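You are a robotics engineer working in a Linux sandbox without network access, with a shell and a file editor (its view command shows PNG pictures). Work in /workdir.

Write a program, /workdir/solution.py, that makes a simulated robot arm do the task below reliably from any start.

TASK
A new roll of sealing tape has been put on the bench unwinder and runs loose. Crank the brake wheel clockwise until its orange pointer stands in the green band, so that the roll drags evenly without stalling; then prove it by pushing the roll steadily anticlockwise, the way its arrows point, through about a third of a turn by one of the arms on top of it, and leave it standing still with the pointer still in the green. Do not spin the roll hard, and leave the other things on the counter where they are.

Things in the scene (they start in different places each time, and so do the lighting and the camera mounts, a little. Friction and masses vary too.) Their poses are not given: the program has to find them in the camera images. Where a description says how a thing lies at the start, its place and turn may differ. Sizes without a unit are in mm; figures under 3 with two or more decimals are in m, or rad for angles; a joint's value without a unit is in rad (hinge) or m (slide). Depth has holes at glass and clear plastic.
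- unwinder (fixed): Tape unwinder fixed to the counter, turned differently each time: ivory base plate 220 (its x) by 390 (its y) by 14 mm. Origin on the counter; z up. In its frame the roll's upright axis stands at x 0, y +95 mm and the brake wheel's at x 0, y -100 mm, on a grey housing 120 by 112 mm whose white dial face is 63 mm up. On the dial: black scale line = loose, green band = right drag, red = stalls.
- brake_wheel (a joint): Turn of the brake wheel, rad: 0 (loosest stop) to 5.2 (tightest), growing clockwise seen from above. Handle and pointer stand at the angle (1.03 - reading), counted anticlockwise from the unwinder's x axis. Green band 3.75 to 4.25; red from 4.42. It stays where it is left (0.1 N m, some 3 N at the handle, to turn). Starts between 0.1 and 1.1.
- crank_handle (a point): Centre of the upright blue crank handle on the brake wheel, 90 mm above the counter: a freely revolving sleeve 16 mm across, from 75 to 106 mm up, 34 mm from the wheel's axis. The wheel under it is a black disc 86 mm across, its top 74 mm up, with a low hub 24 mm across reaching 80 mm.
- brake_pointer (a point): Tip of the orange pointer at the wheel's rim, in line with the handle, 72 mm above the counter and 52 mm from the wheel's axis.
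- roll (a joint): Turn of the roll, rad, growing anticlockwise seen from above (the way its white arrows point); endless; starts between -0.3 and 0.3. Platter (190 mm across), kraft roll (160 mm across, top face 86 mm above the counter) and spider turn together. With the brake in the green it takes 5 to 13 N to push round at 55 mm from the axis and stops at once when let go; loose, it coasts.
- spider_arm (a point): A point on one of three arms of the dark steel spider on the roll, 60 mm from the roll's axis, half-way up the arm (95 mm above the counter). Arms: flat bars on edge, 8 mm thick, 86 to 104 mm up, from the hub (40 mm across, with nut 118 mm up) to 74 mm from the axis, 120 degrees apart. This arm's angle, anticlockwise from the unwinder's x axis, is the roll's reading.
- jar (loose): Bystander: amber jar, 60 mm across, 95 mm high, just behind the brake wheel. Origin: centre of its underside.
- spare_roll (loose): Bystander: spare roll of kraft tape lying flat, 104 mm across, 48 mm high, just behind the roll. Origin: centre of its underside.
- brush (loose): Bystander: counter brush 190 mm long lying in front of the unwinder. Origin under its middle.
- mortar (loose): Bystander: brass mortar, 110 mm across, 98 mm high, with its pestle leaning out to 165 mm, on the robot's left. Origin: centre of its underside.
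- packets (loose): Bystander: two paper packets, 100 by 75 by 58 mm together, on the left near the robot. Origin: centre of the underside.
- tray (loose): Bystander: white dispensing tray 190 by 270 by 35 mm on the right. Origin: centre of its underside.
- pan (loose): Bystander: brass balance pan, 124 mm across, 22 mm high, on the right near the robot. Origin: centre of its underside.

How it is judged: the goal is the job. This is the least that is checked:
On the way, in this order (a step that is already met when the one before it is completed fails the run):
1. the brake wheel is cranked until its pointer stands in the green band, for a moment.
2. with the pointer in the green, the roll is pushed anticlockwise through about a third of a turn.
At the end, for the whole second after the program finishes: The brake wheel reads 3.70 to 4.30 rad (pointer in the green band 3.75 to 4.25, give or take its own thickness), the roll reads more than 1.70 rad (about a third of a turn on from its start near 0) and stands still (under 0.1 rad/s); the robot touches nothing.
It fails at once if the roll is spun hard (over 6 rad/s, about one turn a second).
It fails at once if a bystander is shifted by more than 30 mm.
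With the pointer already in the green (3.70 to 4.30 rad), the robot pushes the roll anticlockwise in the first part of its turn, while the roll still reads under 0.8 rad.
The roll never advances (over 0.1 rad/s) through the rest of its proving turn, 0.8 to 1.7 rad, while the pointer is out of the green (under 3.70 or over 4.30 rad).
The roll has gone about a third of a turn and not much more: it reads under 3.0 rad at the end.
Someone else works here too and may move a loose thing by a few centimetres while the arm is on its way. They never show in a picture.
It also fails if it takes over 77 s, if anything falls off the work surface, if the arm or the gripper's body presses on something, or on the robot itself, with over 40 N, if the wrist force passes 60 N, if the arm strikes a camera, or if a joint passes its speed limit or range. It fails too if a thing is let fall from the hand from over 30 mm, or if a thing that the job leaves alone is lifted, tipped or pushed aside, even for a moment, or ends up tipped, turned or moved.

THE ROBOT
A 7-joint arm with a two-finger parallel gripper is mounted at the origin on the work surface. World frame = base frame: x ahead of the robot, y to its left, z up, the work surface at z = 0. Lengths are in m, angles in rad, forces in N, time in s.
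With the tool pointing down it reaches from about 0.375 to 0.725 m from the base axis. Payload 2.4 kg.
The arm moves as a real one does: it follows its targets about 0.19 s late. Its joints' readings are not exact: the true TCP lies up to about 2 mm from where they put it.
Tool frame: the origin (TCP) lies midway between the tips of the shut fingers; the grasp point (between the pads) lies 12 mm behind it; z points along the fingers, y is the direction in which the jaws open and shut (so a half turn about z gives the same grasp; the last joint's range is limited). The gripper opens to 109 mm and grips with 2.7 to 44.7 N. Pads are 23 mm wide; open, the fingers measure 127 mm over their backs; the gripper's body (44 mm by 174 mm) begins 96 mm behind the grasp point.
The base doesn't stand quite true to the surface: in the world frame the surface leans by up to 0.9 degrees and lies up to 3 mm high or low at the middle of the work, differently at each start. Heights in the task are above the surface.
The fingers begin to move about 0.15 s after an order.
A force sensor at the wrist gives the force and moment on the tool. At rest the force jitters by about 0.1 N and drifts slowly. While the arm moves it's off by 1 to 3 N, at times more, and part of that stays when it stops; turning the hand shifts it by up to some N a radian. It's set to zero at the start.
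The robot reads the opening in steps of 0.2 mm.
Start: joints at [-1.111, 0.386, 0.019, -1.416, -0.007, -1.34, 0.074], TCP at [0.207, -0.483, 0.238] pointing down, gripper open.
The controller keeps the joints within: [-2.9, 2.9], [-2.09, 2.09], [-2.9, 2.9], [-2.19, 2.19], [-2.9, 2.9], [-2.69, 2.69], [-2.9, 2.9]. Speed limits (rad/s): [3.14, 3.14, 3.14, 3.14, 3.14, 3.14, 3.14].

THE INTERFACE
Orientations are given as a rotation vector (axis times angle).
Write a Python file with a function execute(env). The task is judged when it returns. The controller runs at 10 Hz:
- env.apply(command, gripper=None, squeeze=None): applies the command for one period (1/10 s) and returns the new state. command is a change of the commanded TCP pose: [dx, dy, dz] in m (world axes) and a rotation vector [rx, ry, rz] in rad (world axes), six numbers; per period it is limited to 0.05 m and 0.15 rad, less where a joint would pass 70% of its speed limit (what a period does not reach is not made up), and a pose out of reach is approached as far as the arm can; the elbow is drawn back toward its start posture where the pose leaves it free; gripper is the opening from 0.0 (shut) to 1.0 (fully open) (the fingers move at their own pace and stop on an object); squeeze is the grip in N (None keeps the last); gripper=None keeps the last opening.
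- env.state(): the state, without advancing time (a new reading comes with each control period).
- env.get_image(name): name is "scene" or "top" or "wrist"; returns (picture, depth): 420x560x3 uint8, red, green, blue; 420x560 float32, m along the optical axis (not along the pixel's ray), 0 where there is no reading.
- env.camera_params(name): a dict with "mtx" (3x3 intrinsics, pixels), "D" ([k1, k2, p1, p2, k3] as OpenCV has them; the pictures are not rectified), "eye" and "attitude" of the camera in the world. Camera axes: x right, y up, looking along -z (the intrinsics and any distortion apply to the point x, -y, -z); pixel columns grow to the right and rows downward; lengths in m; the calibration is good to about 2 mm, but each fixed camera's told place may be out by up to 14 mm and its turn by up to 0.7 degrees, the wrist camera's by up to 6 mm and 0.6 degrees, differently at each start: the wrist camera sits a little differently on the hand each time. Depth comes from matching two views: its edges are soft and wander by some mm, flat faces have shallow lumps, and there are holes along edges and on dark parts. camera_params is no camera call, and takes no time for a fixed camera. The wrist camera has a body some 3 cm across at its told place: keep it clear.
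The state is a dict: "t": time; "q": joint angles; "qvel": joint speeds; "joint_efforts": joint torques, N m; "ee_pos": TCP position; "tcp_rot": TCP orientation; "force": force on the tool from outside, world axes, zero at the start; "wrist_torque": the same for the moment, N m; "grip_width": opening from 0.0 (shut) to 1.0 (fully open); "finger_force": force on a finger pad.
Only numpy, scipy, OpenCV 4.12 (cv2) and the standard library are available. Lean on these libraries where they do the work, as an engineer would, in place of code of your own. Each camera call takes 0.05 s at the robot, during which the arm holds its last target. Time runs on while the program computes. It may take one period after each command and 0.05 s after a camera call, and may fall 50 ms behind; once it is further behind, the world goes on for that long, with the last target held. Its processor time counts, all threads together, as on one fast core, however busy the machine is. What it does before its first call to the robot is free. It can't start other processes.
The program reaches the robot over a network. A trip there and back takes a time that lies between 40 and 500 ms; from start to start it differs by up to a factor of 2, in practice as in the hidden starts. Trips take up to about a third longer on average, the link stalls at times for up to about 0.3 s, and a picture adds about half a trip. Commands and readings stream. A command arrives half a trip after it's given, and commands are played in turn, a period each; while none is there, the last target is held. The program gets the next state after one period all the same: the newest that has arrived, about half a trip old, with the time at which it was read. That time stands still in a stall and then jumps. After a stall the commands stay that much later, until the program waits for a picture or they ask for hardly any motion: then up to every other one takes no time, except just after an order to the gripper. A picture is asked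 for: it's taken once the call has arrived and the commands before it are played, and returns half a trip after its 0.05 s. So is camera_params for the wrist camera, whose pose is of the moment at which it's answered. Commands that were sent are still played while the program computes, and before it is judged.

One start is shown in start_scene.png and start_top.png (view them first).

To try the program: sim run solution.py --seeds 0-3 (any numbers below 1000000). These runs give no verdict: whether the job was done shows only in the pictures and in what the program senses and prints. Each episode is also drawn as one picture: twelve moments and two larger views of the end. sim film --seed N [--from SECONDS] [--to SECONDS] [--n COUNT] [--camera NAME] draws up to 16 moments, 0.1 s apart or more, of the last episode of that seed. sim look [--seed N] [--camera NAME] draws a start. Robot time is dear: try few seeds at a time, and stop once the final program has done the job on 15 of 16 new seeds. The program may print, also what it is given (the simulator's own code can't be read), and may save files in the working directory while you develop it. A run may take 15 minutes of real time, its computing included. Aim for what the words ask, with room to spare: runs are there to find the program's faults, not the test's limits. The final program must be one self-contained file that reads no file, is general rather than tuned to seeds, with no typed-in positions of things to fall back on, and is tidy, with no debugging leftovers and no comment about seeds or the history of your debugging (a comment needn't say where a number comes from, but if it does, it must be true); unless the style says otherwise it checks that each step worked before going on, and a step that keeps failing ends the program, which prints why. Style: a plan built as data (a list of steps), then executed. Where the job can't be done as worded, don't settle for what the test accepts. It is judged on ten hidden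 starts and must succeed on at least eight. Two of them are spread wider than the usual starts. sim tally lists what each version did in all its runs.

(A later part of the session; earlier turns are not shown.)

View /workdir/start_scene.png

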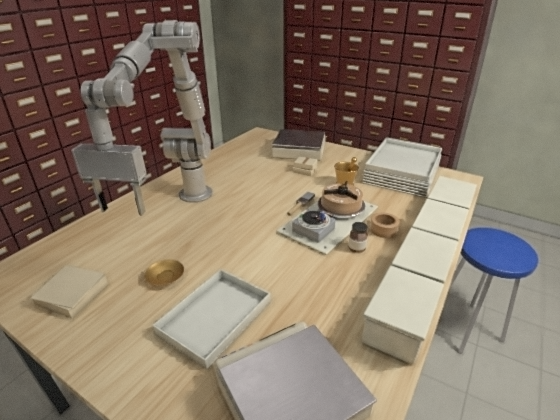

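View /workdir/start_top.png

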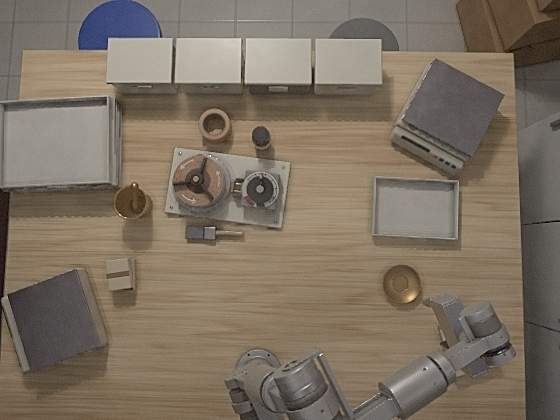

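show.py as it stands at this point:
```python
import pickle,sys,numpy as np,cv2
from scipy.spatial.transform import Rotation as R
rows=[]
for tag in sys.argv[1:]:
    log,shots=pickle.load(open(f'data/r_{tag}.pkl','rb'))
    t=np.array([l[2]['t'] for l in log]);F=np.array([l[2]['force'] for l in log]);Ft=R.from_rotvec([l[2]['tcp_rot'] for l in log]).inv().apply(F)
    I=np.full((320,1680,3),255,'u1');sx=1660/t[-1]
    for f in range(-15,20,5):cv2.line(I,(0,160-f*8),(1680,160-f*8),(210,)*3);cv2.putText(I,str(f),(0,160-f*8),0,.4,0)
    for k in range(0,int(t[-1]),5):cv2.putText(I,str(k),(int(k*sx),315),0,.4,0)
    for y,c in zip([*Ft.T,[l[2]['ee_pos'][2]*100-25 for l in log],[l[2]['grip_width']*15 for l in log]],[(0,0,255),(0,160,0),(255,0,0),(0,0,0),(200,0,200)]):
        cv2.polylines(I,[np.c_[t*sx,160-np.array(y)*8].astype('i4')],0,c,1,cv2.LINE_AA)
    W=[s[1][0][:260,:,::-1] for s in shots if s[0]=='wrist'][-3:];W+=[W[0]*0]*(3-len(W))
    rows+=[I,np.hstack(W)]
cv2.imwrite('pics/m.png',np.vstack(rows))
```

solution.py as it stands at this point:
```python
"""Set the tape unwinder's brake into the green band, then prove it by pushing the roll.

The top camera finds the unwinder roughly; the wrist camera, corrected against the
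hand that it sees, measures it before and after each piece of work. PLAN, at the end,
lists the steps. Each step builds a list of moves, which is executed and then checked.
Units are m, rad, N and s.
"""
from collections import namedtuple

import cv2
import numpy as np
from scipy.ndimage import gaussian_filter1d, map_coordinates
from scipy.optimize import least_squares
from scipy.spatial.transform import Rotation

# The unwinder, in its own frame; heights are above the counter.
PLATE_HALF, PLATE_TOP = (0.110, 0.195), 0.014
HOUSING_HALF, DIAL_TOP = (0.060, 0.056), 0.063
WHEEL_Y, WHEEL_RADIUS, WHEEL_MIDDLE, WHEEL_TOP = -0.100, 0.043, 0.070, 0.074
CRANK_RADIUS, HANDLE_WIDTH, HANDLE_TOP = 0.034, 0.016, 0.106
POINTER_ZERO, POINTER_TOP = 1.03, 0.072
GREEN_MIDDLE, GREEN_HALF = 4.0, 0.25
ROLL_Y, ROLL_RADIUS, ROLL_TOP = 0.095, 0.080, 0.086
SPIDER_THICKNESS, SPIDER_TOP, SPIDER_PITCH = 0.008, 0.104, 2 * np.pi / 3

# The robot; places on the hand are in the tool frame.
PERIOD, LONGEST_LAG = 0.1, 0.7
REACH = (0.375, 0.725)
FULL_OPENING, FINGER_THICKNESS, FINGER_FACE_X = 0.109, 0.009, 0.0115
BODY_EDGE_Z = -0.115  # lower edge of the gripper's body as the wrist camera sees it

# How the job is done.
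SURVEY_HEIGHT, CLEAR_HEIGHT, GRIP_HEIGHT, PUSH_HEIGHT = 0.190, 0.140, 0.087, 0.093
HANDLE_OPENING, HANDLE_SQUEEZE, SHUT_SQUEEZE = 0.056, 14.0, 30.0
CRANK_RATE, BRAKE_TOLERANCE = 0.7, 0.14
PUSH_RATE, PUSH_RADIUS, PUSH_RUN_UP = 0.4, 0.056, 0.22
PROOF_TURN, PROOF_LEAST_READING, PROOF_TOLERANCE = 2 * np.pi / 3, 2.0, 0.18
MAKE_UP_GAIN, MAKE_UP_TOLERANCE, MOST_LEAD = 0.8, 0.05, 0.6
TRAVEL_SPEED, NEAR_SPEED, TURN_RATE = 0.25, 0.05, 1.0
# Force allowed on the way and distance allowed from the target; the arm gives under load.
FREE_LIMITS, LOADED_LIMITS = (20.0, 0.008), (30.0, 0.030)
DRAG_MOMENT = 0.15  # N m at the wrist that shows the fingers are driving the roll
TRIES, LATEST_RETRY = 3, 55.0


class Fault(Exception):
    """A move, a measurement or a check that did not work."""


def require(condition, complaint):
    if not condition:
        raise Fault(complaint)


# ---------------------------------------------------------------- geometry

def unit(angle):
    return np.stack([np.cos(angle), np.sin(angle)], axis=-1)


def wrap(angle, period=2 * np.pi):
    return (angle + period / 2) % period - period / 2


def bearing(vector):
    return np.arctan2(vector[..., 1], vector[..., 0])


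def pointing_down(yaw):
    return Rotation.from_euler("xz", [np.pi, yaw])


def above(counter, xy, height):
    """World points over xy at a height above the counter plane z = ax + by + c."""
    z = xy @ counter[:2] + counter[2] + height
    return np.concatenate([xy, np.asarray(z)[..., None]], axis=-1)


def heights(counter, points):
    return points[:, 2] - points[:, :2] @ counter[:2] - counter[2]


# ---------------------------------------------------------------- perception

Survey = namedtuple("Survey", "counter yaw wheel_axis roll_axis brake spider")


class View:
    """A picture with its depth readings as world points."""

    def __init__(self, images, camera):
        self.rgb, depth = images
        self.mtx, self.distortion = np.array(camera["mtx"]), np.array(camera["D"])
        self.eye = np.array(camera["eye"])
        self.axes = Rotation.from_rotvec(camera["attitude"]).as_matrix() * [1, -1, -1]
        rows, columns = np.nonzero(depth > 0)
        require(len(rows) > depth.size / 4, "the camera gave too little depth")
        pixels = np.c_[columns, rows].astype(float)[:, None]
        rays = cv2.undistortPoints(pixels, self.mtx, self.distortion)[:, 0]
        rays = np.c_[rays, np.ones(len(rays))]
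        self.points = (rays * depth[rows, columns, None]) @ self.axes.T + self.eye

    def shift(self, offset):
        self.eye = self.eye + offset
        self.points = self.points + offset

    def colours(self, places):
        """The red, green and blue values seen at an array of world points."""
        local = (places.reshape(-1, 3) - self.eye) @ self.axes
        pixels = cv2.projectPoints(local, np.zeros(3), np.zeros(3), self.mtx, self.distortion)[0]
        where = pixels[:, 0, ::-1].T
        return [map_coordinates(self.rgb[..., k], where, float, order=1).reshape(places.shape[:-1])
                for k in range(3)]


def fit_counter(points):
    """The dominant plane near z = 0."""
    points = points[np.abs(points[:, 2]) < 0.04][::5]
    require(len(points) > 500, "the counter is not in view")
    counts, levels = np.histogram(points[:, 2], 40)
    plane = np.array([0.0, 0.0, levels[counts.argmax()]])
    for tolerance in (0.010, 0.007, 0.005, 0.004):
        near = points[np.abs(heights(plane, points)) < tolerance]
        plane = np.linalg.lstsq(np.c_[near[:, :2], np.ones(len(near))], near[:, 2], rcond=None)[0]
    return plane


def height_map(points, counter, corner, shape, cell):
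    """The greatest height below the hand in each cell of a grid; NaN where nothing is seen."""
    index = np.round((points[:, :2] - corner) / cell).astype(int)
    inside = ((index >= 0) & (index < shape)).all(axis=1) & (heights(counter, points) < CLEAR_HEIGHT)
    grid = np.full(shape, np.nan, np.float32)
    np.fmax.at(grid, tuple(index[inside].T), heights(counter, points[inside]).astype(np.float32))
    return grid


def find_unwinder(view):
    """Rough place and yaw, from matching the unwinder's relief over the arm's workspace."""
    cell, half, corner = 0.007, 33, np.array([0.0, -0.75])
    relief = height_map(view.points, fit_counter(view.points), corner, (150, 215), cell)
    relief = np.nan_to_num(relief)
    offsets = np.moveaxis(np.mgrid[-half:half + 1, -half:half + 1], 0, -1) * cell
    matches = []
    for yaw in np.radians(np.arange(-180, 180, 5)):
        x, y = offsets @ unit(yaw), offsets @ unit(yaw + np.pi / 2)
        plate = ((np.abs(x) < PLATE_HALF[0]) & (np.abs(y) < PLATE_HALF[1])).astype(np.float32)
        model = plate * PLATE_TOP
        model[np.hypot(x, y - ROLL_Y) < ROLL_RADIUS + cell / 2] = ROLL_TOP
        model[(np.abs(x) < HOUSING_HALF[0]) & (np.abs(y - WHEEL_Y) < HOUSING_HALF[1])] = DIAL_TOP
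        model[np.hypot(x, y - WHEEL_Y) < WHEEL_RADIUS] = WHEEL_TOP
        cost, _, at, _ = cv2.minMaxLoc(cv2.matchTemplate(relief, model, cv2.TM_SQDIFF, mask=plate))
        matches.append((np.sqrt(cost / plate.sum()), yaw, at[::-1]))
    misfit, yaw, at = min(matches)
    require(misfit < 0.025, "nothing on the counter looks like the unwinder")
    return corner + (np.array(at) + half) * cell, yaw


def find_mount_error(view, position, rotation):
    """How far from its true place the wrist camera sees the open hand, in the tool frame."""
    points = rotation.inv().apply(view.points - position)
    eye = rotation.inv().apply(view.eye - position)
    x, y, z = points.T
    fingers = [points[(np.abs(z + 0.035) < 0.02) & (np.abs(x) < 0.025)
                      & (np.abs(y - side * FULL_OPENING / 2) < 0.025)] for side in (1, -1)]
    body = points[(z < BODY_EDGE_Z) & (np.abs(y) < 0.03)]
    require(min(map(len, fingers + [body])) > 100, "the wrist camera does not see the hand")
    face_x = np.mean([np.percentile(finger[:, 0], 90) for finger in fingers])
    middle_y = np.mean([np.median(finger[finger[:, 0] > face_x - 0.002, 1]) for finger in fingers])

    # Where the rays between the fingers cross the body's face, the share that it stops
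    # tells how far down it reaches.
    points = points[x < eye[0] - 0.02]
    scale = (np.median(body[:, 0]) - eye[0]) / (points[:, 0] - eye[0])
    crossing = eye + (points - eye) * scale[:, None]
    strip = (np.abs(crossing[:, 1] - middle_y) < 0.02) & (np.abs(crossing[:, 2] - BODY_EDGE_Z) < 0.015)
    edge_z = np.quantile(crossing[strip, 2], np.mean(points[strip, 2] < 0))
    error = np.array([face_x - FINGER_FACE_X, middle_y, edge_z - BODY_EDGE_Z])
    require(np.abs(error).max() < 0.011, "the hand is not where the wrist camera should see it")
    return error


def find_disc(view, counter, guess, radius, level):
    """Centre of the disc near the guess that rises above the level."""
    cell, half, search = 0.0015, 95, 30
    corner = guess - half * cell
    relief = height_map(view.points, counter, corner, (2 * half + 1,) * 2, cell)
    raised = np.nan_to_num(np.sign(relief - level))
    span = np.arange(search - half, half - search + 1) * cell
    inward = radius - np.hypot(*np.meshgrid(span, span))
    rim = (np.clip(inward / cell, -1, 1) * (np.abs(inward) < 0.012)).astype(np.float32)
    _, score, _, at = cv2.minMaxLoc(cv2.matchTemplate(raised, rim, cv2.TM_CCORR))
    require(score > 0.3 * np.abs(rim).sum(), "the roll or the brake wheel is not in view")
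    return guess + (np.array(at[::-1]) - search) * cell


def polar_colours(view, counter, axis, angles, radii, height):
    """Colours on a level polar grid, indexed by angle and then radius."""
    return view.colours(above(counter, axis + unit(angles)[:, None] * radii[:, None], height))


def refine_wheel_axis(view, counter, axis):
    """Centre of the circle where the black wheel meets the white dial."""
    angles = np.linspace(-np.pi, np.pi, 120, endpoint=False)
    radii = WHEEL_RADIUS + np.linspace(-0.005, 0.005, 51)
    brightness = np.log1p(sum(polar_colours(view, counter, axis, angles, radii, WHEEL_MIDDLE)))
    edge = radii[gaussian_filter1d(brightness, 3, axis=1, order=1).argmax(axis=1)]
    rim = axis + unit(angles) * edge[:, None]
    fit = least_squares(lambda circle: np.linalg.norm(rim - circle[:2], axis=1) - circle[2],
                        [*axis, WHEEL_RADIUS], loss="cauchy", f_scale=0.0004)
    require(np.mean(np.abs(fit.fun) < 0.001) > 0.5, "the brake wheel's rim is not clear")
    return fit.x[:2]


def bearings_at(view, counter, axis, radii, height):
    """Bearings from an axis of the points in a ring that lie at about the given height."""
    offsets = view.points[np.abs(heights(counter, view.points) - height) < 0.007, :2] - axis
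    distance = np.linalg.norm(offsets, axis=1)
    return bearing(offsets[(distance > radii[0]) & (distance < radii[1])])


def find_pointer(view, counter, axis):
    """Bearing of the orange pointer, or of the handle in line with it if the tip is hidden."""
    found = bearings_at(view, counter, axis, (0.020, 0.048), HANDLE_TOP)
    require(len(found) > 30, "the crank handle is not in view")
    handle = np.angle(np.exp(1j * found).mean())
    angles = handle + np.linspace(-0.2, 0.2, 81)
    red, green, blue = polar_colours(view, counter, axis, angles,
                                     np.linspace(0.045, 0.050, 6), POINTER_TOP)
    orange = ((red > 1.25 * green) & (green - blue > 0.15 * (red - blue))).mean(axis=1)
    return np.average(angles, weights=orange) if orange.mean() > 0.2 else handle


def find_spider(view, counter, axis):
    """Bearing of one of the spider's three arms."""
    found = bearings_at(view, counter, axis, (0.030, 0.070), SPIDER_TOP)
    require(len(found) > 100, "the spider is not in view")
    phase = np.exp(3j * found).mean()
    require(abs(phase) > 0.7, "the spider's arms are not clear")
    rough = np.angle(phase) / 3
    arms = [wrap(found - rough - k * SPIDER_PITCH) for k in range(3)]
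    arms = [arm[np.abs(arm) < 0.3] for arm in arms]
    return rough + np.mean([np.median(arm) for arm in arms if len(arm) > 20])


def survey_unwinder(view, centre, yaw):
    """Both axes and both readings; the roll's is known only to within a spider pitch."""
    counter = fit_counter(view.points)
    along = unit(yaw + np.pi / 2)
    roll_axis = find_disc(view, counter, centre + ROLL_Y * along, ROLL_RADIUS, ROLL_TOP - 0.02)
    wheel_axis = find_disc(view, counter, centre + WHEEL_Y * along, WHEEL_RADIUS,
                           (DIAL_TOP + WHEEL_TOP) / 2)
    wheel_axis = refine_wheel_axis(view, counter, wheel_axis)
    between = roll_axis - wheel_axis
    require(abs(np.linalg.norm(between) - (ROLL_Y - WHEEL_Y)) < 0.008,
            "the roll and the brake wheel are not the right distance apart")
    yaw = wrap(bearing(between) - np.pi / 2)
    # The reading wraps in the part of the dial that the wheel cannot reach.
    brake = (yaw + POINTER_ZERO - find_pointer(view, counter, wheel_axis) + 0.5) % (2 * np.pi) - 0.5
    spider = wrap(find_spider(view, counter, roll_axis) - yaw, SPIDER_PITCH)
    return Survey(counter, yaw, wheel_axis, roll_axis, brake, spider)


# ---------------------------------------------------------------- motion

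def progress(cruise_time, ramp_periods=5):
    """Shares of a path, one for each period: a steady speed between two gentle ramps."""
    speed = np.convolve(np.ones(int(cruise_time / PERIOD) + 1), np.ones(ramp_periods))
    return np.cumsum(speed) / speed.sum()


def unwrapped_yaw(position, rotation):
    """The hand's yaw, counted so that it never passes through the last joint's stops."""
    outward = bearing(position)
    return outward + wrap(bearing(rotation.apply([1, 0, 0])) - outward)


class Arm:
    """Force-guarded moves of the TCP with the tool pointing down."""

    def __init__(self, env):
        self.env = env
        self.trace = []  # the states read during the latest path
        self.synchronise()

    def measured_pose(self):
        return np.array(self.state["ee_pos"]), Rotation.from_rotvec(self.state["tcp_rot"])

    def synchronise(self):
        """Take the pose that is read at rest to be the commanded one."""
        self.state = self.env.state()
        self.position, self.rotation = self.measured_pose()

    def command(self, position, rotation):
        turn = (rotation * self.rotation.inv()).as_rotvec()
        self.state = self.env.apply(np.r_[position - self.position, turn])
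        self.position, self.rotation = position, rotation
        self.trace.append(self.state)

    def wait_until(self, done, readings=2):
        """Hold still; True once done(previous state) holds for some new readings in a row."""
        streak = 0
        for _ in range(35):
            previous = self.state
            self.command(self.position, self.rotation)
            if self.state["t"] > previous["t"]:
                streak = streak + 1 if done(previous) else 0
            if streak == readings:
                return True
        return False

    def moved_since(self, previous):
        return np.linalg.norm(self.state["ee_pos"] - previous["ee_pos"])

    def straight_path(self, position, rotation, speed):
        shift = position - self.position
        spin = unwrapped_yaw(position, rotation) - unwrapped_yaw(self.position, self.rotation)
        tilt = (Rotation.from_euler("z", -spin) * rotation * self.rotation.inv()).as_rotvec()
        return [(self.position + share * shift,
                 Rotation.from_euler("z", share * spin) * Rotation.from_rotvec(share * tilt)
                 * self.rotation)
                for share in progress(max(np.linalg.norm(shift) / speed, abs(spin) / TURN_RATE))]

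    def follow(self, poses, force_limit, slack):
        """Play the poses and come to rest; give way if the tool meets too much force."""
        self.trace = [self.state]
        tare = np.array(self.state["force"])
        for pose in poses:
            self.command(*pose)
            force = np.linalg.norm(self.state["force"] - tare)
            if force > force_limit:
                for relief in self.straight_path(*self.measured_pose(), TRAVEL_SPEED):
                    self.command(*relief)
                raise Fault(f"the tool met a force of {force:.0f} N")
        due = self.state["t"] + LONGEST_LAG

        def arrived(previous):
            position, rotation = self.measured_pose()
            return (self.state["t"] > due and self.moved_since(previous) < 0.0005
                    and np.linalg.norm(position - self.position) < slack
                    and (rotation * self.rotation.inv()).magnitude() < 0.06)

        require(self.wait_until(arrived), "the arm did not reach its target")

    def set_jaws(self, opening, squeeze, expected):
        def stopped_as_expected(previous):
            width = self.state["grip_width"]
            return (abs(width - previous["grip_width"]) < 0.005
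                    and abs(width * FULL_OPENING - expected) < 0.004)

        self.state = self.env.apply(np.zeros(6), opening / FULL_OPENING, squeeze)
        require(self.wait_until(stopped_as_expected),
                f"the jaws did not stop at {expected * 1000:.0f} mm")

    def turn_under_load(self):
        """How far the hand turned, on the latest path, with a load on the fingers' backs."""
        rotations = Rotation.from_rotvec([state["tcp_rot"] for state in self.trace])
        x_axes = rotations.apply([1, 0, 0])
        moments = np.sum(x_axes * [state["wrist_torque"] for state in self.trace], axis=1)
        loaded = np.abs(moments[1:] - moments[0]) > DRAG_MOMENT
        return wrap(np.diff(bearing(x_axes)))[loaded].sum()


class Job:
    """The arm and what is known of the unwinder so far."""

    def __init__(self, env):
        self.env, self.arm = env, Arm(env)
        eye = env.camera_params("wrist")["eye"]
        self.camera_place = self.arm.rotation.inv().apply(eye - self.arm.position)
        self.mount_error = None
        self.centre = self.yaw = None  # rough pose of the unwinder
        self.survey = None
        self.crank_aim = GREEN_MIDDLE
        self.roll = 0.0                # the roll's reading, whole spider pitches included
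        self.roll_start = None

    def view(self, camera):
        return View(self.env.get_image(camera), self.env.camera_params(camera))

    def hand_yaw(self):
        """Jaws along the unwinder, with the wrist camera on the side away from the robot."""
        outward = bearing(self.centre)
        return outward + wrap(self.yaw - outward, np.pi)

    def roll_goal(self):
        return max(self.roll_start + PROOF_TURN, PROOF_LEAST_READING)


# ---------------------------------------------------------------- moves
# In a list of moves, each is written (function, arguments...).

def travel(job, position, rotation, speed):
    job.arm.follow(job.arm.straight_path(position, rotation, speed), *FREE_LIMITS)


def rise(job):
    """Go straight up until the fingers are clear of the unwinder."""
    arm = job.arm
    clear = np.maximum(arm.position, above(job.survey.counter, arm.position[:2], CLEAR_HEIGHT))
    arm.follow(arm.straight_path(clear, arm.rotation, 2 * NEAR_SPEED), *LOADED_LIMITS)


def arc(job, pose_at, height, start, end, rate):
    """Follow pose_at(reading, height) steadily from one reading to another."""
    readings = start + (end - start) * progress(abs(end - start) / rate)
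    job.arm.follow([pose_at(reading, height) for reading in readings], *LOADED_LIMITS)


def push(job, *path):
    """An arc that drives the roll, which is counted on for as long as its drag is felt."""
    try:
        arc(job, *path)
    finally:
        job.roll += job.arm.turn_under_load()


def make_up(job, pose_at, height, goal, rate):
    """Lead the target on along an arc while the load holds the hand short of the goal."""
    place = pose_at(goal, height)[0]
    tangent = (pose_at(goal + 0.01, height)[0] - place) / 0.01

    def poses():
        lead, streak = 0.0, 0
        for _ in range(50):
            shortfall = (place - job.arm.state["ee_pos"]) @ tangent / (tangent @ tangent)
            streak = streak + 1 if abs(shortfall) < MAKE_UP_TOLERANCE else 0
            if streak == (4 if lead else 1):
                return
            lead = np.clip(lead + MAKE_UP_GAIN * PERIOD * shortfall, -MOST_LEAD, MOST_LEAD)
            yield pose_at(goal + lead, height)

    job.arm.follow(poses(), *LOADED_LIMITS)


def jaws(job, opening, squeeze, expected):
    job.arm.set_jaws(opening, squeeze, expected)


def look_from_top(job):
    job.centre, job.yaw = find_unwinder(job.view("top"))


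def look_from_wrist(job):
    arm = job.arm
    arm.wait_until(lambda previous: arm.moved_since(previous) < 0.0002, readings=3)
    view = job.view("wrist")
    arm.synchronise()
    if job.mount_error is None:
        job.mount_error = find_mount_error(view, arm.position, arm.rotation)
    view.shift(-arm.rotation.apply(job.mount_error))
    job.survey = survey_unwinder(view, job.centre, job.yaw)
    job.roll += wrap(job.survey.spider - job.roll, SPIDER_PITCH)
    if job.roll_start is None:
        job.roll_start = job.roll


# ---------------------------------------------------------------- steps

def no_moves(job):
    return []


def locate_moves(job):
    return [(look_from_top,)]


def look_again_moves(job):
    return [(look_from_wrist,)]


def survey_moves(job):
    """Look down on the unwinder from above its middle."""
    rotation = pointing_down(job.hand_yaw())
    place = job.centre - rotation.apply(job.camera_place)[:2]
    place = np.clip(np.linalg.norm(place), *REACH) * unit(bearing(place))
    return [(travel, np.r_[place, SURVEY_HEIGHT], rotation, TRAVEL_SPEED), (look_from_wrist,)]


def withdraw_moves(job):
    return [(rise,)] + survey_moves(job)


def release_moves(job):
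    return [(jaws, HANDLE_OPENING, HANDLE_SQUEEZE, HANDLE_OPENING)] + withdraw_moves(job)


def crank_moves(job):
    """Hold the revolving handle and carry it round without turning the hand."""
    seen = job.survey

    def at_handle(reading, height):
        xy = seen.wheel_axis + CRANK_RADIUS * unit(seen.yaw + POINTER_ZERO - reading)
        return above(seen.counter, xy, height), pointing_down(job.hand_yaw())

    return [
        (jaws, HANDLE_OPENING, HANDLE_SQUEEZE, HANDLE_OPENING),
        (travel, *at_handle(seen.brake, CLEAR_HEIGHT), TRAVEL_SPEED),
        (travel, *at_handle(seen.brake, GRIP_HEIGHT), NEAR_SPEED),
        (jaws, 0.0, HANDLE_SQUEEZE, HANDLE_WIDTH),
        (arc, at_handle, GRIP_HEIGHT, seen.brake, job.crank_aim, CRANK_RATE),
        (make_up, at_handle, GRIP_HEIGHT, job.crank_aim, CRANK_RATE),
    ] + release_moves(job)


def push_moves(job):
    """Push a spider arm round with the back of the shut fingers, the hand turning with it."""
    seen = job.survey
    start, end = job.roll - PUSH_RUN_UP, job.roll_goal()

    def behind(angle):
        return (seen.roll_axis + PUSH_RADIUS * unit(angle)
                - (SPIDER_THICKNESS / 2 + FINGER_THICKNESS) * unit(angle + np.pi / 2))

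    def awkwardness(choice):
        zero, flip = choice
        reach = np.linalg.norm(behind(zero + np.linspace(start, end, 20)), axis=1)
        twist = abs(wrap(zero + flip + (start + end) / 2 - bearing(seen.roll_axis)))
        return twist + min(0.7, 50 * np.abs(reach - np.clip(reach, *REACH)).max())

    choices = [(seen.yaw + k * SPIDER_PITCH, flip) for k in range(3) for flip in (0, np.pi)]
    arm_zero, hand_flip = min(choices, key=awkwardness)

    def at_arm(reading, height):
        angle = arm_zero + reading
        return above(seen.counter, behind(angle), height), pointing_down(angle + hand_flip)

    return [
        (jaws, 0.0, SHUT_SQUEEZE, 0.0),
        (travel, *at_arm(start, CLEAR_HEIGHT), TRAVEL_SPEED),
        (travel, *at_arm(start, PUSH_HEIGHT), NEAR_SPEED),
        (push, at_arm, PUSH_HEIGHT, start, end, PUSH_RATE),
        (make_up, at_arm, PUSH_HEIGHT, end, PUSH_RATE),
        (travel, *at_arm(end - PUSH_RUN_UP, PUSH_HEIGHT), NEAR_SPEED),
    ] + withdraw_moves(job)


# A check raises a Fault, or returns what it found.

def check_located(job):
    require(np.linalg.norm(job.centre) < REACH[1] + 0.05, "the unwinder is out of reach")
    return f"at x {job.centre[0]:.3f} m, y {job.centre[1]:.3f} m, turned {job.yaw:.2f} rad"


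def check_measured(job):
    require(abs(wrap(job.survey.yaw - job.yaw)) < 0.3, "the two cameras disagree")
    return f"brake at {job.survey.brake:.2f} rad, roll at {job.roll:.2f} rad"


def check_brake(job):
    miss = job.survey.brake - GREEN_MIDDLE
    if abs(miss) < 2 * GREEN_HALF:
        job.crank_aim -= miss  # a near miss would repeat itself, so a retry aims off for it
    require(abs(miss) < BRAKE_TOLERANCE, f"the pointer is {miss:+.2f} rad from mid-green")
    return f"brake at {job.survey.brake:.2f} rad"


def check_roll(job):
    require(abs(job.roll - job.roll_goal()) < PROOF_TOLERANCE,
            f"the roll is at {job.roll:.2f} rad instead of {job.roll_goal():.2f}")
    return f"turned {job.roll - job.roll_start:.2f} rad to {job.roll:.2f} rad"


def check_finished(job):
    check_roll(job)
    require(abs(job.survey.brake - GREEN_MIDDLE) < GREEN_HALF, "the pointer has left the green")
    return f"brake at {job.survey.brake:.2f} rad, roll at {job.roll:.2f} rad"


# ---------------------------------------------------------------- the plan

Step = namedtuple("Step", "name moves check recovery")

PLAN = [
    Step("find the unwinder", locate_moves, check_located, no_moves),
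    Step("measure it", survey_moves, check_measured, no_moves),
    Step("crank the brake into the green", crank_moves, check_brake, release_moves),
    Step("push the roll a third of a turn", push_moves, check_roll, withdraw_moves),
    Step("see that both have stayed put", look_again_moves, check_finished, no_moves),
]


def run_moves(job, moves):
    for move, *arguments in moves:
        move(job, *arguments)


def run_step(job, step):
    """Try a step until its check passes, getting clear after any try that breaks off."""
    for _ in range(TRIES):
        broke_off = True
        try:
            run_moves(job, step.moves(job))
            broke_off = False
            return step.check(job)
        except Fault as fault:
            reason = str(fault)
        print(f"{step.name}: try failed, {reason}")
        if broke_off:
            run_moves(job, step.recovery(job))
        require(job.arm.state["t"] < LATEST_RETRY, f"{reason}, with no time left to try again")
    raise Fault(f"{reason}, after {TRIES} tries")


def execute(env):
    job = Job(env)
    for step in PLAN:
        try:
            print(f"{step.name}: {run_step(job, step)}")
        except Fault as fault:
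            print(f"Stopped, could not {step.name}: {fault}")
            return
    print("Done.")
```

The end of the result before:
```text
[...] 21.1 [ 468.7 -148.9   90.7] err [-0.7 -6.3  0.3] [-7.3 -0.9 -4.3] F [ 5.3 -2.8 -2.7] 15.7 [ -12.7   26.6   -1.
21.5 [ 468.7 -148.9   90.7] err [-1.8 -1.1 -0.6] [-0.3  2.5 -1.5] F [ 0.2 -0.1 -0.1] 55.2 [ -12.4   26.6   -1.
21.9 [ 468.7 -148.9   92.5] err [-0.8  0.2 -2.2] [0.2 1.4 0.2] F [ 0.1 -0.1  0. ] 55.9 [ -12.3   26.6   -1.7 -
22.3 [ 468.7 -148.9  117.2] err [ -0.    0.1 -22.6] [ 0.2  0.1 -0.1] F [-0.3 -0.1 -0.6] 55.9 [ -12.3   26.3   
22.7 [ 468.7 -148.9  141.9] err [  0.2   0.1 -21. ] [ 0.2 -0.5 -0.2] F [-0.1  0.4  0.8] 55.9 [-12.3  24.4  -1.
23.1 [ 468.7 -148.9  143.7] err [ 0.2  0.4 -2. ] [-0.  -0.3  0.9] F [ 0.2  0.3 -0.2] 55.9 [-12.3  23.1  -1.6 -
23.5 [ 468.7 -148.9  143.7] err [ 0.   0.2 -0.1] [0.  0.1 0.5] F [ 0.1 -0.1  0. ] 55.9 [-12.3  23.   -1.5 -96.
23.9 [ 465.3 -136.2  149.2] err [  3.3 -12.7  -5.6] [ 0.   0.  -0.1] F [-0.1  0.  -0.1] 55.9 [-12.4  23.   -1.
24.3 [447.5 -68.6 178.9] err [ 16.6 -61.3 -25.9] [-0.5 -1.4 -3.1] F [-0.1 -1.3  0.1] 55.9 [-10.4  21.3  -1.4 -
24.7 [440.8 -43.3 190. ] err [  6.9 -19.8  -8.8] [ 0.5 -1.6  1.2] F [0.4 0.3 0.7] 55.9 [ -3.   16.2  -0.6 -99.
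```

```bash
cd /workdir; sed -n 1,50p solution.py; sed -n '/^class Arm/,/^class Job/p;/^def make_up/,/^def no_moves/p' solution.py; awk 'length>104' solution.py; for w in $(grep -oE '\b[A-Z][A-Z_]{3,}\b' solution.py|sort -u); do [ $(grep -ow $w solution.py|wc -l) = 1 ] && echo unused $w; done; true
```

```bash
cd /workdir; for r in 200-203 204-207 208-211 212-215; do sim run solution.py --seeds $r > o_$r.txt; grep -v -e printed -e drawn o_$r.txt; [ $(grep -c Done o_$r.txt) = 4 ] || break; done
```

```text
"""Set the tape unwinder's brake into the green band, then prove it by pushing the roll.

The top camera finds the unwinder roughly; the wrist camera, corrected against the
hand that it sees, measures it before and after each piece of work. PLAN, at the end,
lists the steps. Each step builds a list of moves, which is executed and then checked.
Units are m, rad, N and s.
"""
from collections import namedtuple

import cv2
import numpy as np
from scipy.ndimage import gaussian_filter1d, map_coordinates
from scipy.optimize import least_squares
from scipy.spatial.transform import Rotation

# The unwinder, in its own frame; heights are above the counter.
PLATE_HALF, PLATE_TOP = (0.110, 0.195), 0.014
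HOUSING_HALF, DIAL_TOP = (0.060, 0.056), 0.063
WHEEL_Y, WHEEL_RADIUS, WHEEL_MIDDLE, WHEEL_TOP = -0.100, 0.043, 0.070, 0.074
CRANK_RADIUS, HANDLE_WIDTH, HANDLE_TOP = 0.034, 0.016, 0.106
POINTER_ZERO, POINTER_TOP = 1.03, 0.072
GREEN_MIDDLE, GREEN_HALF = 4.0, 0.25
ROLL_Y, ROLL_RADIUS, ROLL_TOP = 0.095, 0.080, 0.086
SPIDER_THICKNESS, SPIDER_TOP, SPIDER_PITCH = 0.008, 0.104, 2 * np.pi / 3

# The robot; places on the hand are in the tool frame.
PERIOD, LONGEST_LAG = 0.1, 0.7
REACH = (0.375, 0.725)
FULL_OPENING, FINGER_THICKNESS, FINGER_FACE_X = 0.109, 0.009, 0.0115
BODY_EDGE_Z = -0.115  # lower edge of the gripper's body as the wrist camera sees it

# How the job is done.
SURVEY_HEIGHT, CLEAR_HEIGHT, GRIP_HEIGHT, PUSH_HEIGHT = 0.190, 0.140, 0.087, 0.093
HANDLE_OPENING, HANDLE_SQUEEZE, SHUT_SQUEEZE = 0.056, 14.0, 30.0
CRANK_RATE, BRAKE_TOLERANCE = 0.7, 0.14
PUSH_RATE, PUSH_RADIUS, PUSH_RUN_UP = 0.4, 0.056, 0.22
PROOF_TURN, PROOF_LEAST_READING, PROOF_TOLERANCE = 2 * np.pi / 3, 2.0, 0.18
MAKE_UP_GAIN, MAKE_UP_TOLERANCE, MOST_LEAD = 0.8, 0.05, 0.6
TRAVEL_SPEED, NEAR_SPEED, TURN_RATE = 0.25, 0.05, 1.0
# Force allowed on the way and distance allowed from the target; the arm gives under load.
FREE_LIMITS, LOADED_LIMITS = (20.0, 0.008), (30.0, 0.030)
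DRAG_MOMENT = 0.15  # N m at the wrist that shows the fingers are driving the roll
TRIES, LATEST_RETRY = 3, 55.0


class Fault(Exception):
    """A move, a measurement or a check that did not work."""


def require(condition, complaint):
class Arm:
    """Force-guarded moves of the TCP with the tool pointing down."""

    def __init__(self, env):
        self.env = env
        self.trace = []  # the states read during the latest path
        self.synchronise()

    def measured_pose(self):
        return np.array(self.state["ee_pos"]), Rotation.from_rotvec(self.state["tcp_rot"])

    def synchronise(self):
        """Take the pose that is read at rest to be the commanded one."""
        self.state = self.env.state()
        self.position, self.rotation = self.measured_pose()

    def command(self, position, rotation):
        turn = (rotation * self.rotation.inv()).as_rotvec()
        self.state = self.env.apply(np.r_[position - self.position, turn])
        self.position, self.rotation = position, rotation
        self.trace.append(self.state)

    def wait_until(self, done, readings=2):
        """Hold still; True once done(previous state) holds for some new readings in a row."""
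        streak = 0
        for _ in range(35):
            previous = self.state
            self.command(self.position, self.rotation)
            if self.state["t"] > previous["t"]:
                streak = streak + 1 if done(previous) else 0
            if streak == readings:
                return True
        return False

    def moved_since(self, previous):
        return np.linalg.norm(self.state["ee_pos"] - previous["ee_pos"])

    def straight_path(self, position, rotation, speed):
        shift = position - self.position
        spin = unwrapped_yaw(position, rotation) - unwrapped_yaw(self.position, self.rotation)
        tilt = (Rotation.from_euler("z", -spin) * rotation * self.rotation.inv()).as_rotvec()
        return [(self.position + share * shift,
                 Rotation.from_euler("z", share * spin) * Rotation.from_rotvec(share * tilt)
                 * self.rotation)
                for share in progress(max(np.linalg.norm(shift) / speed, abs(spin) / TURN_RATE))]

    def follow(self, poses, force_limit, slack):
        """Play the poses and come to rest; give way if the tool meets too much force."""
        self.trace = [self.state]
        tare = np.array(self.state["force"])
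        for pose in poses:
            self.command(*pose)
            force = np.linalg.norm(self.state["force"] - tare)
            if force > force_limit:
                for relief in self.straight_path(*self.measured_pose(), TRAVEL_SPEED):
                    self.command(*relief)
                raise Fault(f"the tool met a force of {force:.0f} N")
        due = self.state["t"] + LONGEST_LAG

        def arrived(previous):
            position, rotation = self.measured_pose()
            return (self.state["t"] > due and self.moved_since(previous) < 0.0005
                    and np.linalg.norm(position - self.position) < slack
                    and (rotation * self.rotation.inv()).magnitude() < 0.06)

        require(self.wait_until(arrived), "the arm did not reach its target")

    def set_jaws(self, opening, squeeze, expected):
        def stopped_as_expected(previous):
            width = self.state["grip_width"]
            return (abs(width - previous["grip_width"]) < 0.005
                    and abs(width * FULL_OPENING - expected) < 0.004)

        self.state = self.env.apply(np.zeros(6), opening / FULL_OPENING, squeeze)
        require(self.wait_until(stopped_as_expected),
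                f"the jaws did not stop at {expected * 1000:.0f} mm")

    def turn_under_load(self):
        """How far the hand turned, on the latest path, with a load on the fingers' backs."""
        rotations = Rotation.from_rotvec([state["tcp_rot"] for state in self.trace])
        x_axes = rotations.apply([1, 0, 0])
        moments = np.sum(x_axes * [state["wrist_torque"] for state in self.trace], axis=1)
        loaded = np.abs(moments[1:] - moments[0]) > DRAG_MOMENT
        return wrap(np.diff(bearing(x_axes)))[loaded].sum()


class Job:
def make_up(job, pose_at, height, goal, rate):
    """Lead the target on along an arc while the load holds the hand short of the goal."""
    place = pose_at(goal, height)[0]
    tangent = (pose_at(goal + 0.01, height)[0] - place) / 0.01

    def poses():
        lead, streak = 0.0, 0
        for _ in range(50):
            shortfall = (place - job.arm.state["ee_pos"]) @ tangent / (tangent @ tangent)
            streak = streak + 1 if abs(shortfall) < MAKE_UP_TOLERANCE else 0
            if streak == (4 if lead else 1):
                return
            lead = np.clip(lead + MAKE_UP_GAIN * PERIOD * shortfall, -MOST_LEAD, MOST_LEAD)
            yield pose_at(goal + lead, height)

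    job.arm.follow(poses(), *LOADED_LIMITS)


def jaws(job, opening, squeeze, expected):
    job.arm.set_jaws(opening, squeeze, expected)


def look_from_top(job):
    job.centre, job.yaw = find_unwinder(job.view("top"))


def look_from_wrist(job):
    arm = job.arm
    arm.wait_until(lambda previous: arm.moved_since(previous) < 0.0002, readings=3)
    view = job.view("wrist")
    arm.synchronise()
    if job.mount_error is None:
        job.mount_error = find_mount_error(view, arm.position, arm.rotation)
    view.shift(-arm.rotation.apply(job.mount_error))
    job.survey = survey_unwinder(view, job.centre, job.yaw)
    job.roll += wrap(job.survey.spider - job.roll, SPIDER_PITCH)
    if job.roll_start is None:
        job.roll_start = job.roll


# ---------------------------------------------------------------- steps

def no_moves(job):
unused TM_CCORR
unused TM_SQDIFF
```

```text
seed 200: ran (48.53 s, 0.53 s of it while the program computed)
  peaks (forces smoothed over 0.04 s; joint_speed as a share of its limit): {'wrist_N': 10.72, 'joint_speed': 0.35}
    find the unwinder: at x 0.532 m, y 0.027 m, turned 0.00 rad
    measure it: brake at 0.74 rad, roll at -0.17 rad
    crank the brake into the green: brake at 4.05 rad
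    push the roll a third of a turn: turned 2.17 rad to 2.01 rad
    see that both have stayed put: brake at 4.05 rad, roll at 2.01 rad
    Done.
seed 201: ran (49.04 s, 0.54 s of it while the program computed)
  peaks (forces smoothed over 0.04 s; joint_speed as a share of its limit): {'wrist_N': 16.96, 'joint_speed': 0.32}
    find the unwinder: at x 0.469 m, y 0.041 m, turned -0.26 rad
    measure it: brake at 0.54 rad, roll at 0.14 rad
    crank the brake into the green: brake at 4.01 rad
    push the roll a third of a turn: turned 2.10 rad to 2.25 rad
    see that both have stayed put: brake at 4.01 rad, roll at 2.25 rad
    Done.
seed 202: ran (46.28 s, 0.54 s of it while the program computed)
  peaks (forces smoothed over 0.04 s; joint_speed as a share of its limit): {'wrist_N': 15.99, 'joint_speed': 0.34}
    find the unwinder: at x 0.462 m, y -0.001 m, turned -0.09 rad
    measure it: brake at 0.40 rad, roll at -0.03 rad
    crank the brake into the green: brake at 4.09 rad
    push the roll a third of a turn: turned 2.10 rad to 2.07 rad
    see that both have stayed put: brake at 4.10 rad, roll at 2.07 rad
    Done.
seed 203: ran (53.39 s, 0.53 s of it while the program computed)
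  peaks (forces smoothed over 0.04 s; joint_speed as a share of its limit): {'wrist_N': 10.97, 'joint_speed': 0.32}
    find the unwinder: at x 0.630 m, y 0.006 m, turned 0.09 rad
    measure it: brake at 0.40 rad, roll at 0.22 rad
    crank the brake into the green: brake at 3.98 rad
    push the roll a third of a turn: turned 2.15 rad to 2.37 rad
    see that both have stayed put: brake at 3.98 rad, roll at 2.37 rad
    Done.
4 run
seed 204: ran (45.87 s, 0.51 s of it while the program computed)
  peaks (forces smoothed over 0.04 s; joint_speed as a share of its limit): {'wrist_N': 10.27, 'joint_speed': 0.34}
    find the unwinder: at x 0.588 m, y 0.083 m, turned 0.00 rad
    measure it: brake at 1.05 rad, roll at 0.06 rad
    crank the brake into the green: brake at 4.10 rad
    push the roll a third of a turn: turned 2.10 rad to 2.16 rad
    see that both have stayed put: brake at 4.11 rad, roll at 2.16 rad
    Done.
seed 205: ran (50.48 s, 0.5 s of it while the program computed)
  peaks (forces smoothed over 0.04 s; joint_speed as a share of its limit): {'wrist_N': 18.27, 'joint_speed': 0.28}
    find the unwinder: at x 0.581 m, y 0.076 m, turned -0.52 rad
    measure it: brake at 0.51 rad, roll at -0.21 rad
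    crank the brake into the green: brake at 3.99 rad
    push the roll a third of a turn: turned 2.24 rad to 2.03 rad
    see that both have stayed put: brake at 3.99 rad, roll at 2.03 rad
    Done.
seed 206: ran (51.73 s, 0.51 s of it while the program computed)
  peaks (forces smoothed over 0.04 s; joint_speed as a share of its limit): {'wrist_N': 12.16, 'joint_speed': 0.29}
    find the unwinder: at x 0.532 m, y 0.118 m, turned -0.61 rad
    measure it: brake at 0.27 rad, roll at 0.13 rad
    crank the brake into the green: brake at 4.06 rad
    push the roll a third of a turn: turned 2.11 rad to 2.23 rad
    see that both have stayed put: brake at 4.07 rad, roll at 2.23 rad
    Done.
seed 207: ran (48.18 s, 0.52 s of it while the program computed)
  peaks (forces smoothed over 0.04 s; joint_speed as a share of its limit): {'wrist_N': 9.58, 'joint_speed': 0.27}
    find the unwinder: at x 0.441 m, y 0.167 m, turned 0.26 rad
    measure it: brake at 0.52 rad, roll at -0.21 rad
    crank the brake into the green: brake at 4.07 rad
    push the roll a third of a turn: turned 2.19 rad to 1.98 rad
    see that both have stayed put: brake at 4.07 rad, roll at 1.99 rad
    Done.
4 run
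seed 208: ran (48.82 s, 0.53 s of it while the program computed)
  peaks (forces smoothed over 0.04 s; joint_speed as a share of its limit): {'wrist_N': 16.86, 'joint_speed': 0.28}
    find the unwinder: at x 0.511 m, y 0.132 m, turned -0.26 rad
    measure it: brake at 0.84 rad, roll at 0.25 rad
    crank the brake into the green: brake at 4.05 rad
    push the roll a third of a turn: turned 2.08 rad to 2.33 rad
    see that both have stayed put: brake at 4.06 rad, roll at 2.34 rad
    Done.
seed 209: ran (49.98 s, 0.53 s of it while the program computed)
  peaks (forces smoothed over 0.04 s; joint_speed as a share of its limit): {'wrist_N': 12.03, 'joint_speed': 0.33}
    find the unwinder: at x 0.588 m, y -0.155 m, turned -0.52 rad
    measure it: brake at 0.42 rad, roll at 0.26 rad
    crank the brake into the green: brake at 4.04 rad
    push the roll a third of a turn: turned 2.11 rad to 2.37 rad
    see that both have stayed put: brake at 4.05 rad, roll at 2.37 rad
    Done.
seed 210: ran (48.47 s, 0.52 s of it while the program computed)
  peaks (forces smoothed over 0.04 s; joint_speed as a share of its limit): {'wrist_N': 7.51, 'joint_speed': 0.31}
    find the unwinder: at x 0.581 m, y -0.064 m, turned 0.87 rad
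    measure it: brake at 0.95 rad, roll at 0.00 rad
    crank the brake into the green: brake at 4.03 rad
    push the roll a third of a turn: turned 2.11 rad to 2.11 rad
    see that both have stayed put: brake at 4.02 rad, roll at 2.11 rad
    Done.
seed 211: ran (49.6 s, 0.51 s of it while the program computed)
  peaks (forces smoothed over 0.04 s; joint_speed as a share of its limit): {'wrist_N': 16.7, 'joint_speed': 0.27}
    find the unwinder: at x 0.609 m, y 0.062 m, turned -0.44 rad
    measure it: brake at 0.68 rad, roll at -0.13 rad
    crank the brake into the green: brake at 4.09 rad
    push the roll a third of a turn: turned 2.14 rad to 2.01 rad
    see that both have stayed put: brake at 4.09 rad, roll at 2.01 rad
    Done.
4 run
seed 212: ran (48.77 s, 0.53 s of it while the program computed)
  peaks (forces smoothed over 0.04 s; joint_speed as a share of its limit): {'wrist_N': 13.82, 'joint_speed': 0.37}
    find the unwinder: at x 0.651 m, y 0.062 m, turned 0.52 rad
    measure it: brake at 0.31 rad, roll at 0.28 rad
    crank the brake into the green: brake at 4.08 rad
    push the roll a third of a turn: turned 2.10 rad to 2.37 rad
    see that both have stayed put: brake at 4.09 rad, roll at 2.37 rad
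    Done.
seed 213: ran (50.73 s, 0.51 s of it while the program computed)
  peaks (forces smoothed over 0.04 s; joint_speed as a share of its limit): {'wrist_N': 10.81, 'joint_speed': 0.28}
    find the unwinder: at x 0.441 m, y 0.097 m, turned 0.00 rad
    measure it: brake at 0.16 rad, roll at -0.06 rad
    crank the brake into the green: brake at 4.06 rad
    push the roll a third of a turn: turned 2.10 rad to 2.05 rad
    see that both have stayed put: brake at 4.06 rad, roll at 2.04 rad
    Done.
seed 214: ran (47.85 s, 0.55 s of it while the program computed)
  peaks (forces smoothed over 0.04 s; joint_speed as a share of its limit): {'wrist_N': 15.65, 'joint_speed': 0.36}
    find the unwinder: at x 0.574 m, y 0.020 m, turned 0.44 rad
    measure it: brake at 0.64 rad, roll at -0.20 rad
    crank the brake into the green: brake at 3.98 rad
    push the roll a third of a turn: turned 2.24 rad to 2.03 rad
    see that both have stayed put: brake at 3.99 rad, roll at 2.03 rad
    Done.
seed 215: ran (48.6 s, 0.56 s of it while the program computed)
  peaks (forces smoothed over 0.04 s; joint_speed as a share of its limit): {'wrist_N': 10.29, 'joint_speed': 0.33}
    find the unwinder: at x 0.595 m, y -0.071 m, turned 0.35 rad
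    measure it: brake at 0.61 rad, roll at -0.25 rad
    crank the brake into the green: brake at 4.02 rad
    push the roll a third of a turn: turned 2.25 rad to 2.00 rad
    see that both have stayed put: brake at 4.03 rad, roll at 2.00 rad
    Done.
4 run
```

```bash
cd /workdir; python3 -c "
import cv2,glob,numpy as np
F=sorted(glob.glob('pics/film_*_2[01][0-9].png'),key=lambda f:f[-7:])[:16]
T=[cv2.imread(f)[680:950,70:510] for f in F]
cv2.imwrite('pics/m.png',np.vstack([np.hstack(T[k:k+4]) for k in range(0,16,4)]))"
cp solution.py data/validated.py
sed -i 's/def make_up(job, pose_at, height, goal, rate)/def make_up(job, pose_at, height, goal)/; s/(make_up, at_handle, GRIP_HEIGHT, job.crank_aim, CRANK_RATE)/(make_up, at_handle, GRIP_HEIGHT, job.crank_aim)/; s/(make_up, at_arm, PUSH_HEIGHT, end, PUSH_RATE)/(make_up, at_arm, PUSH_HEIGHT, end)/' solution.py; diff data/validated.py solution.py; sim run solution.py --seeds 216; sim tally
```

View /workdir/pics/m.png

```text
417c417
< def make_up(job, pose_at, height, goal, rate):
---
> def make_up(job, pose_at, height, goal):
501c501
<         (make_up, at_handle, GRIP_HEIGHT, job.crank_aim, CRANK_RATE),
---
>         (make_up, at_handle, GRIP_HEIGHT, job.crank_aim),
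532c532
<         (make_up, at_arm, PUSH_HEIGHT, end, PUSH_RATE),
---
>         (make_up, at_arm, PUSH_HEIGHT, end),
seed 216: ran (49.22 s, 0.53 s of it while the program computed)
  peaks (forces smoothed over 0.04 s; joint_speed as a share of its limit): {'wrist_N': 9.6, 'joint_speed': 0.32}
  printed:
    find the unwinder: at x 0.490 m, y 0.034 m, turned -0.26 rad
    measure it: brake at 0.77 rad, roll at 0.29 rad
    crank the brake into the green: brake at 4.06 rad
    push the roll a third of a turn: turned 2.11 rad to 2.40 rad
    see that both have stayed put: brake at 4.06 rad, roll at 2.40 rad
    Done.
seed 216 drawn, picture: /workdir/pics/film_46_216.png
1 run
version 1, probe0.py: 4 runs, on seeds 0-3; peak wrist force 0 N, highest fall 0 mm, largest shift of a thing to be left alone 0 mm
version 2, probe1.py: 2 runs, on seeds 0-1; peak wrist force 1 N, highest fall 0 mm, largest shift of a thing to be left alone 0 mm
version 3, probe2.py: 2 runs, on seeds 2-3; peak wrist force 9 N, highest fall 0 mm, largest shift of a thing to be left alone 0 mm
version 4, dev.py: 3 runs, on seeds 0-2; peak wrist force 12 N, highest fall 0 mm, largest shift of a thing to be left alone 0 mm
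version 5, inj1.py: 1 runs, on seeds 4; peak wrist force 9 N, highest fall 0 mm, largest shift of a thing to be left alone 0 mm
version 6, inj2.py: 1 runs, on seeds 5; peak wrist force 10 N, highest fall 0 mm, largest shift of a thing to be left alone 0 mm
version 7, solution.py: 11 runs, on seeds 100-110; peak wrist force 14 N, highest fall 0 mm, largest shift of a thing to be left alone 0 mm
version 8, dev.py: 1 runs, on seeds 107; peak wrist force 12 N, highest fall 0 mm, largest shift of a thing to be left alone 0 mm
version 9, dev.py: 2 runs, on seeds 107,109; peak wrist force 11 N, highest fall 0 mm, largest shift of a thing to be left alone 0 mm
version 10, dev.py: 2 runs, on seeds 107,109; peak wrist force 11 N, highest fall 0 mm, largest shift of a thing to be left alone 0 mm
version 11, solution.py: 16 runs, on seeds 200-215; peak wrist force 18 N, highest fall 0 mm, largest shift of a thing to be left alone 0 mm
version 12, solution.py as it stands: 1 runs, on seeds 216; peak wrist force 10 N, highest fall 0 mm, largest shift of a thing to be left alone 0 mm
```

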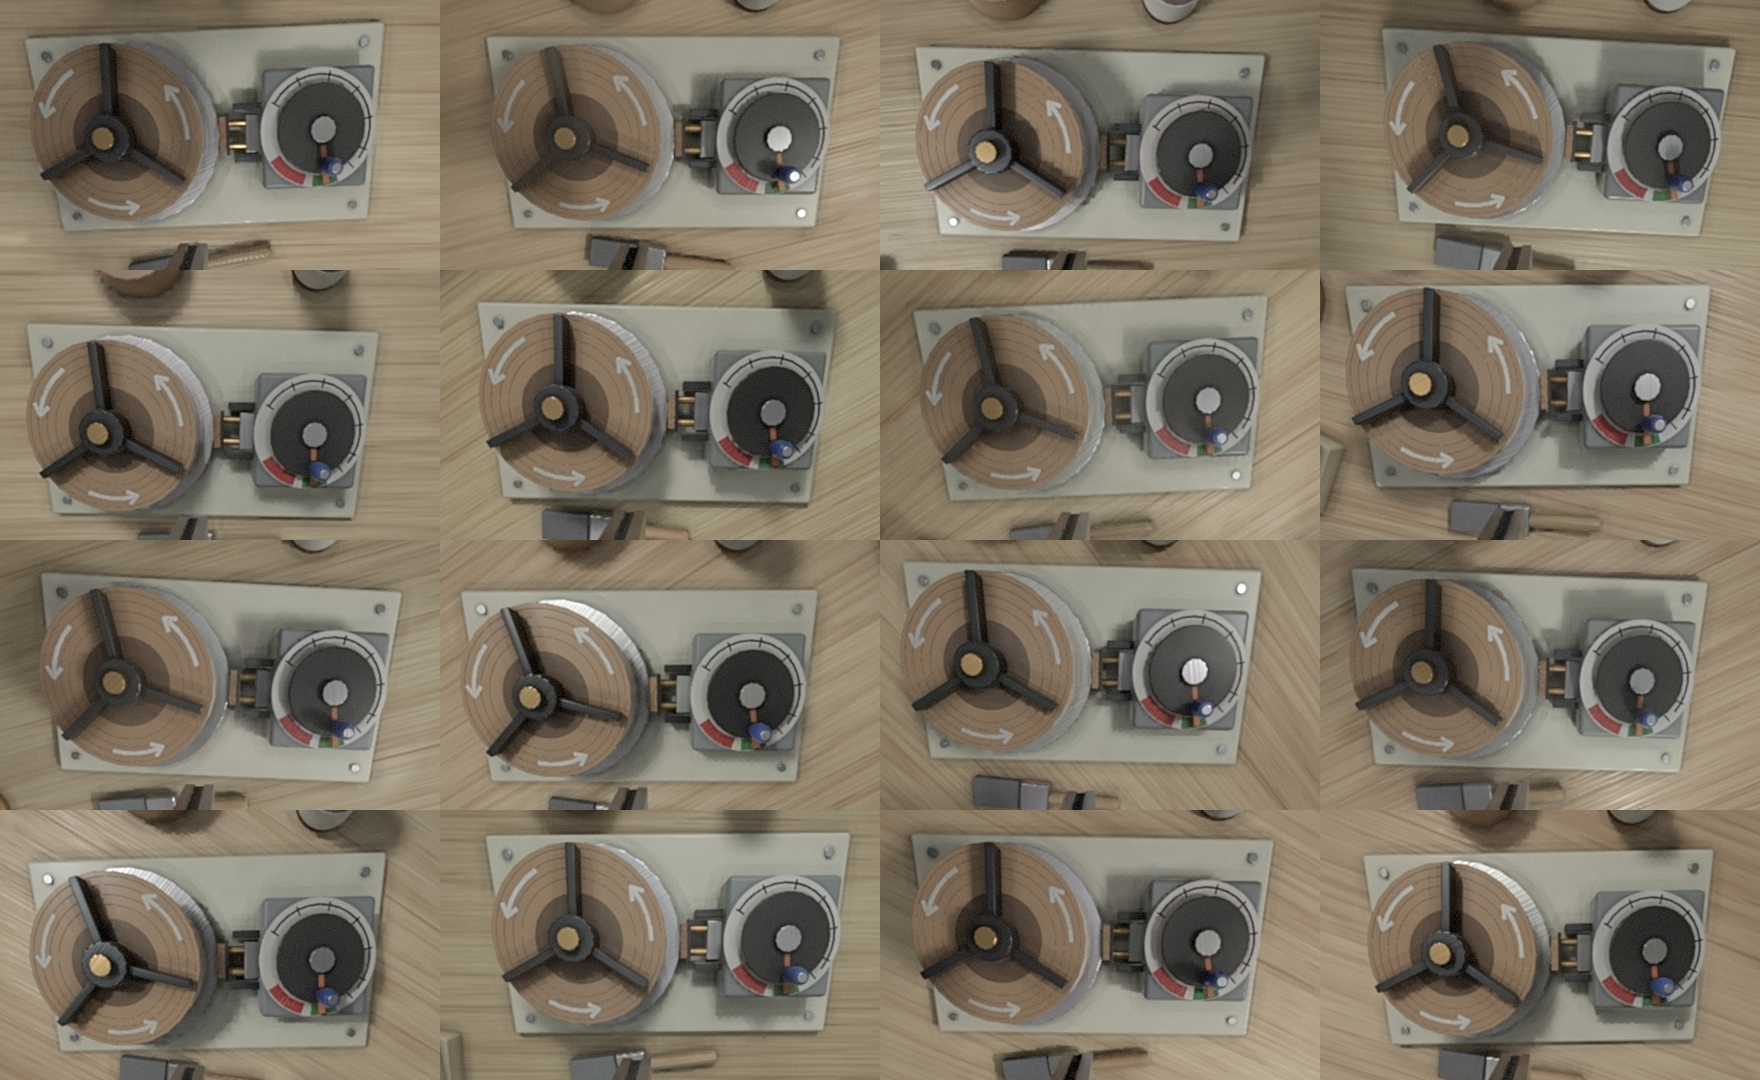

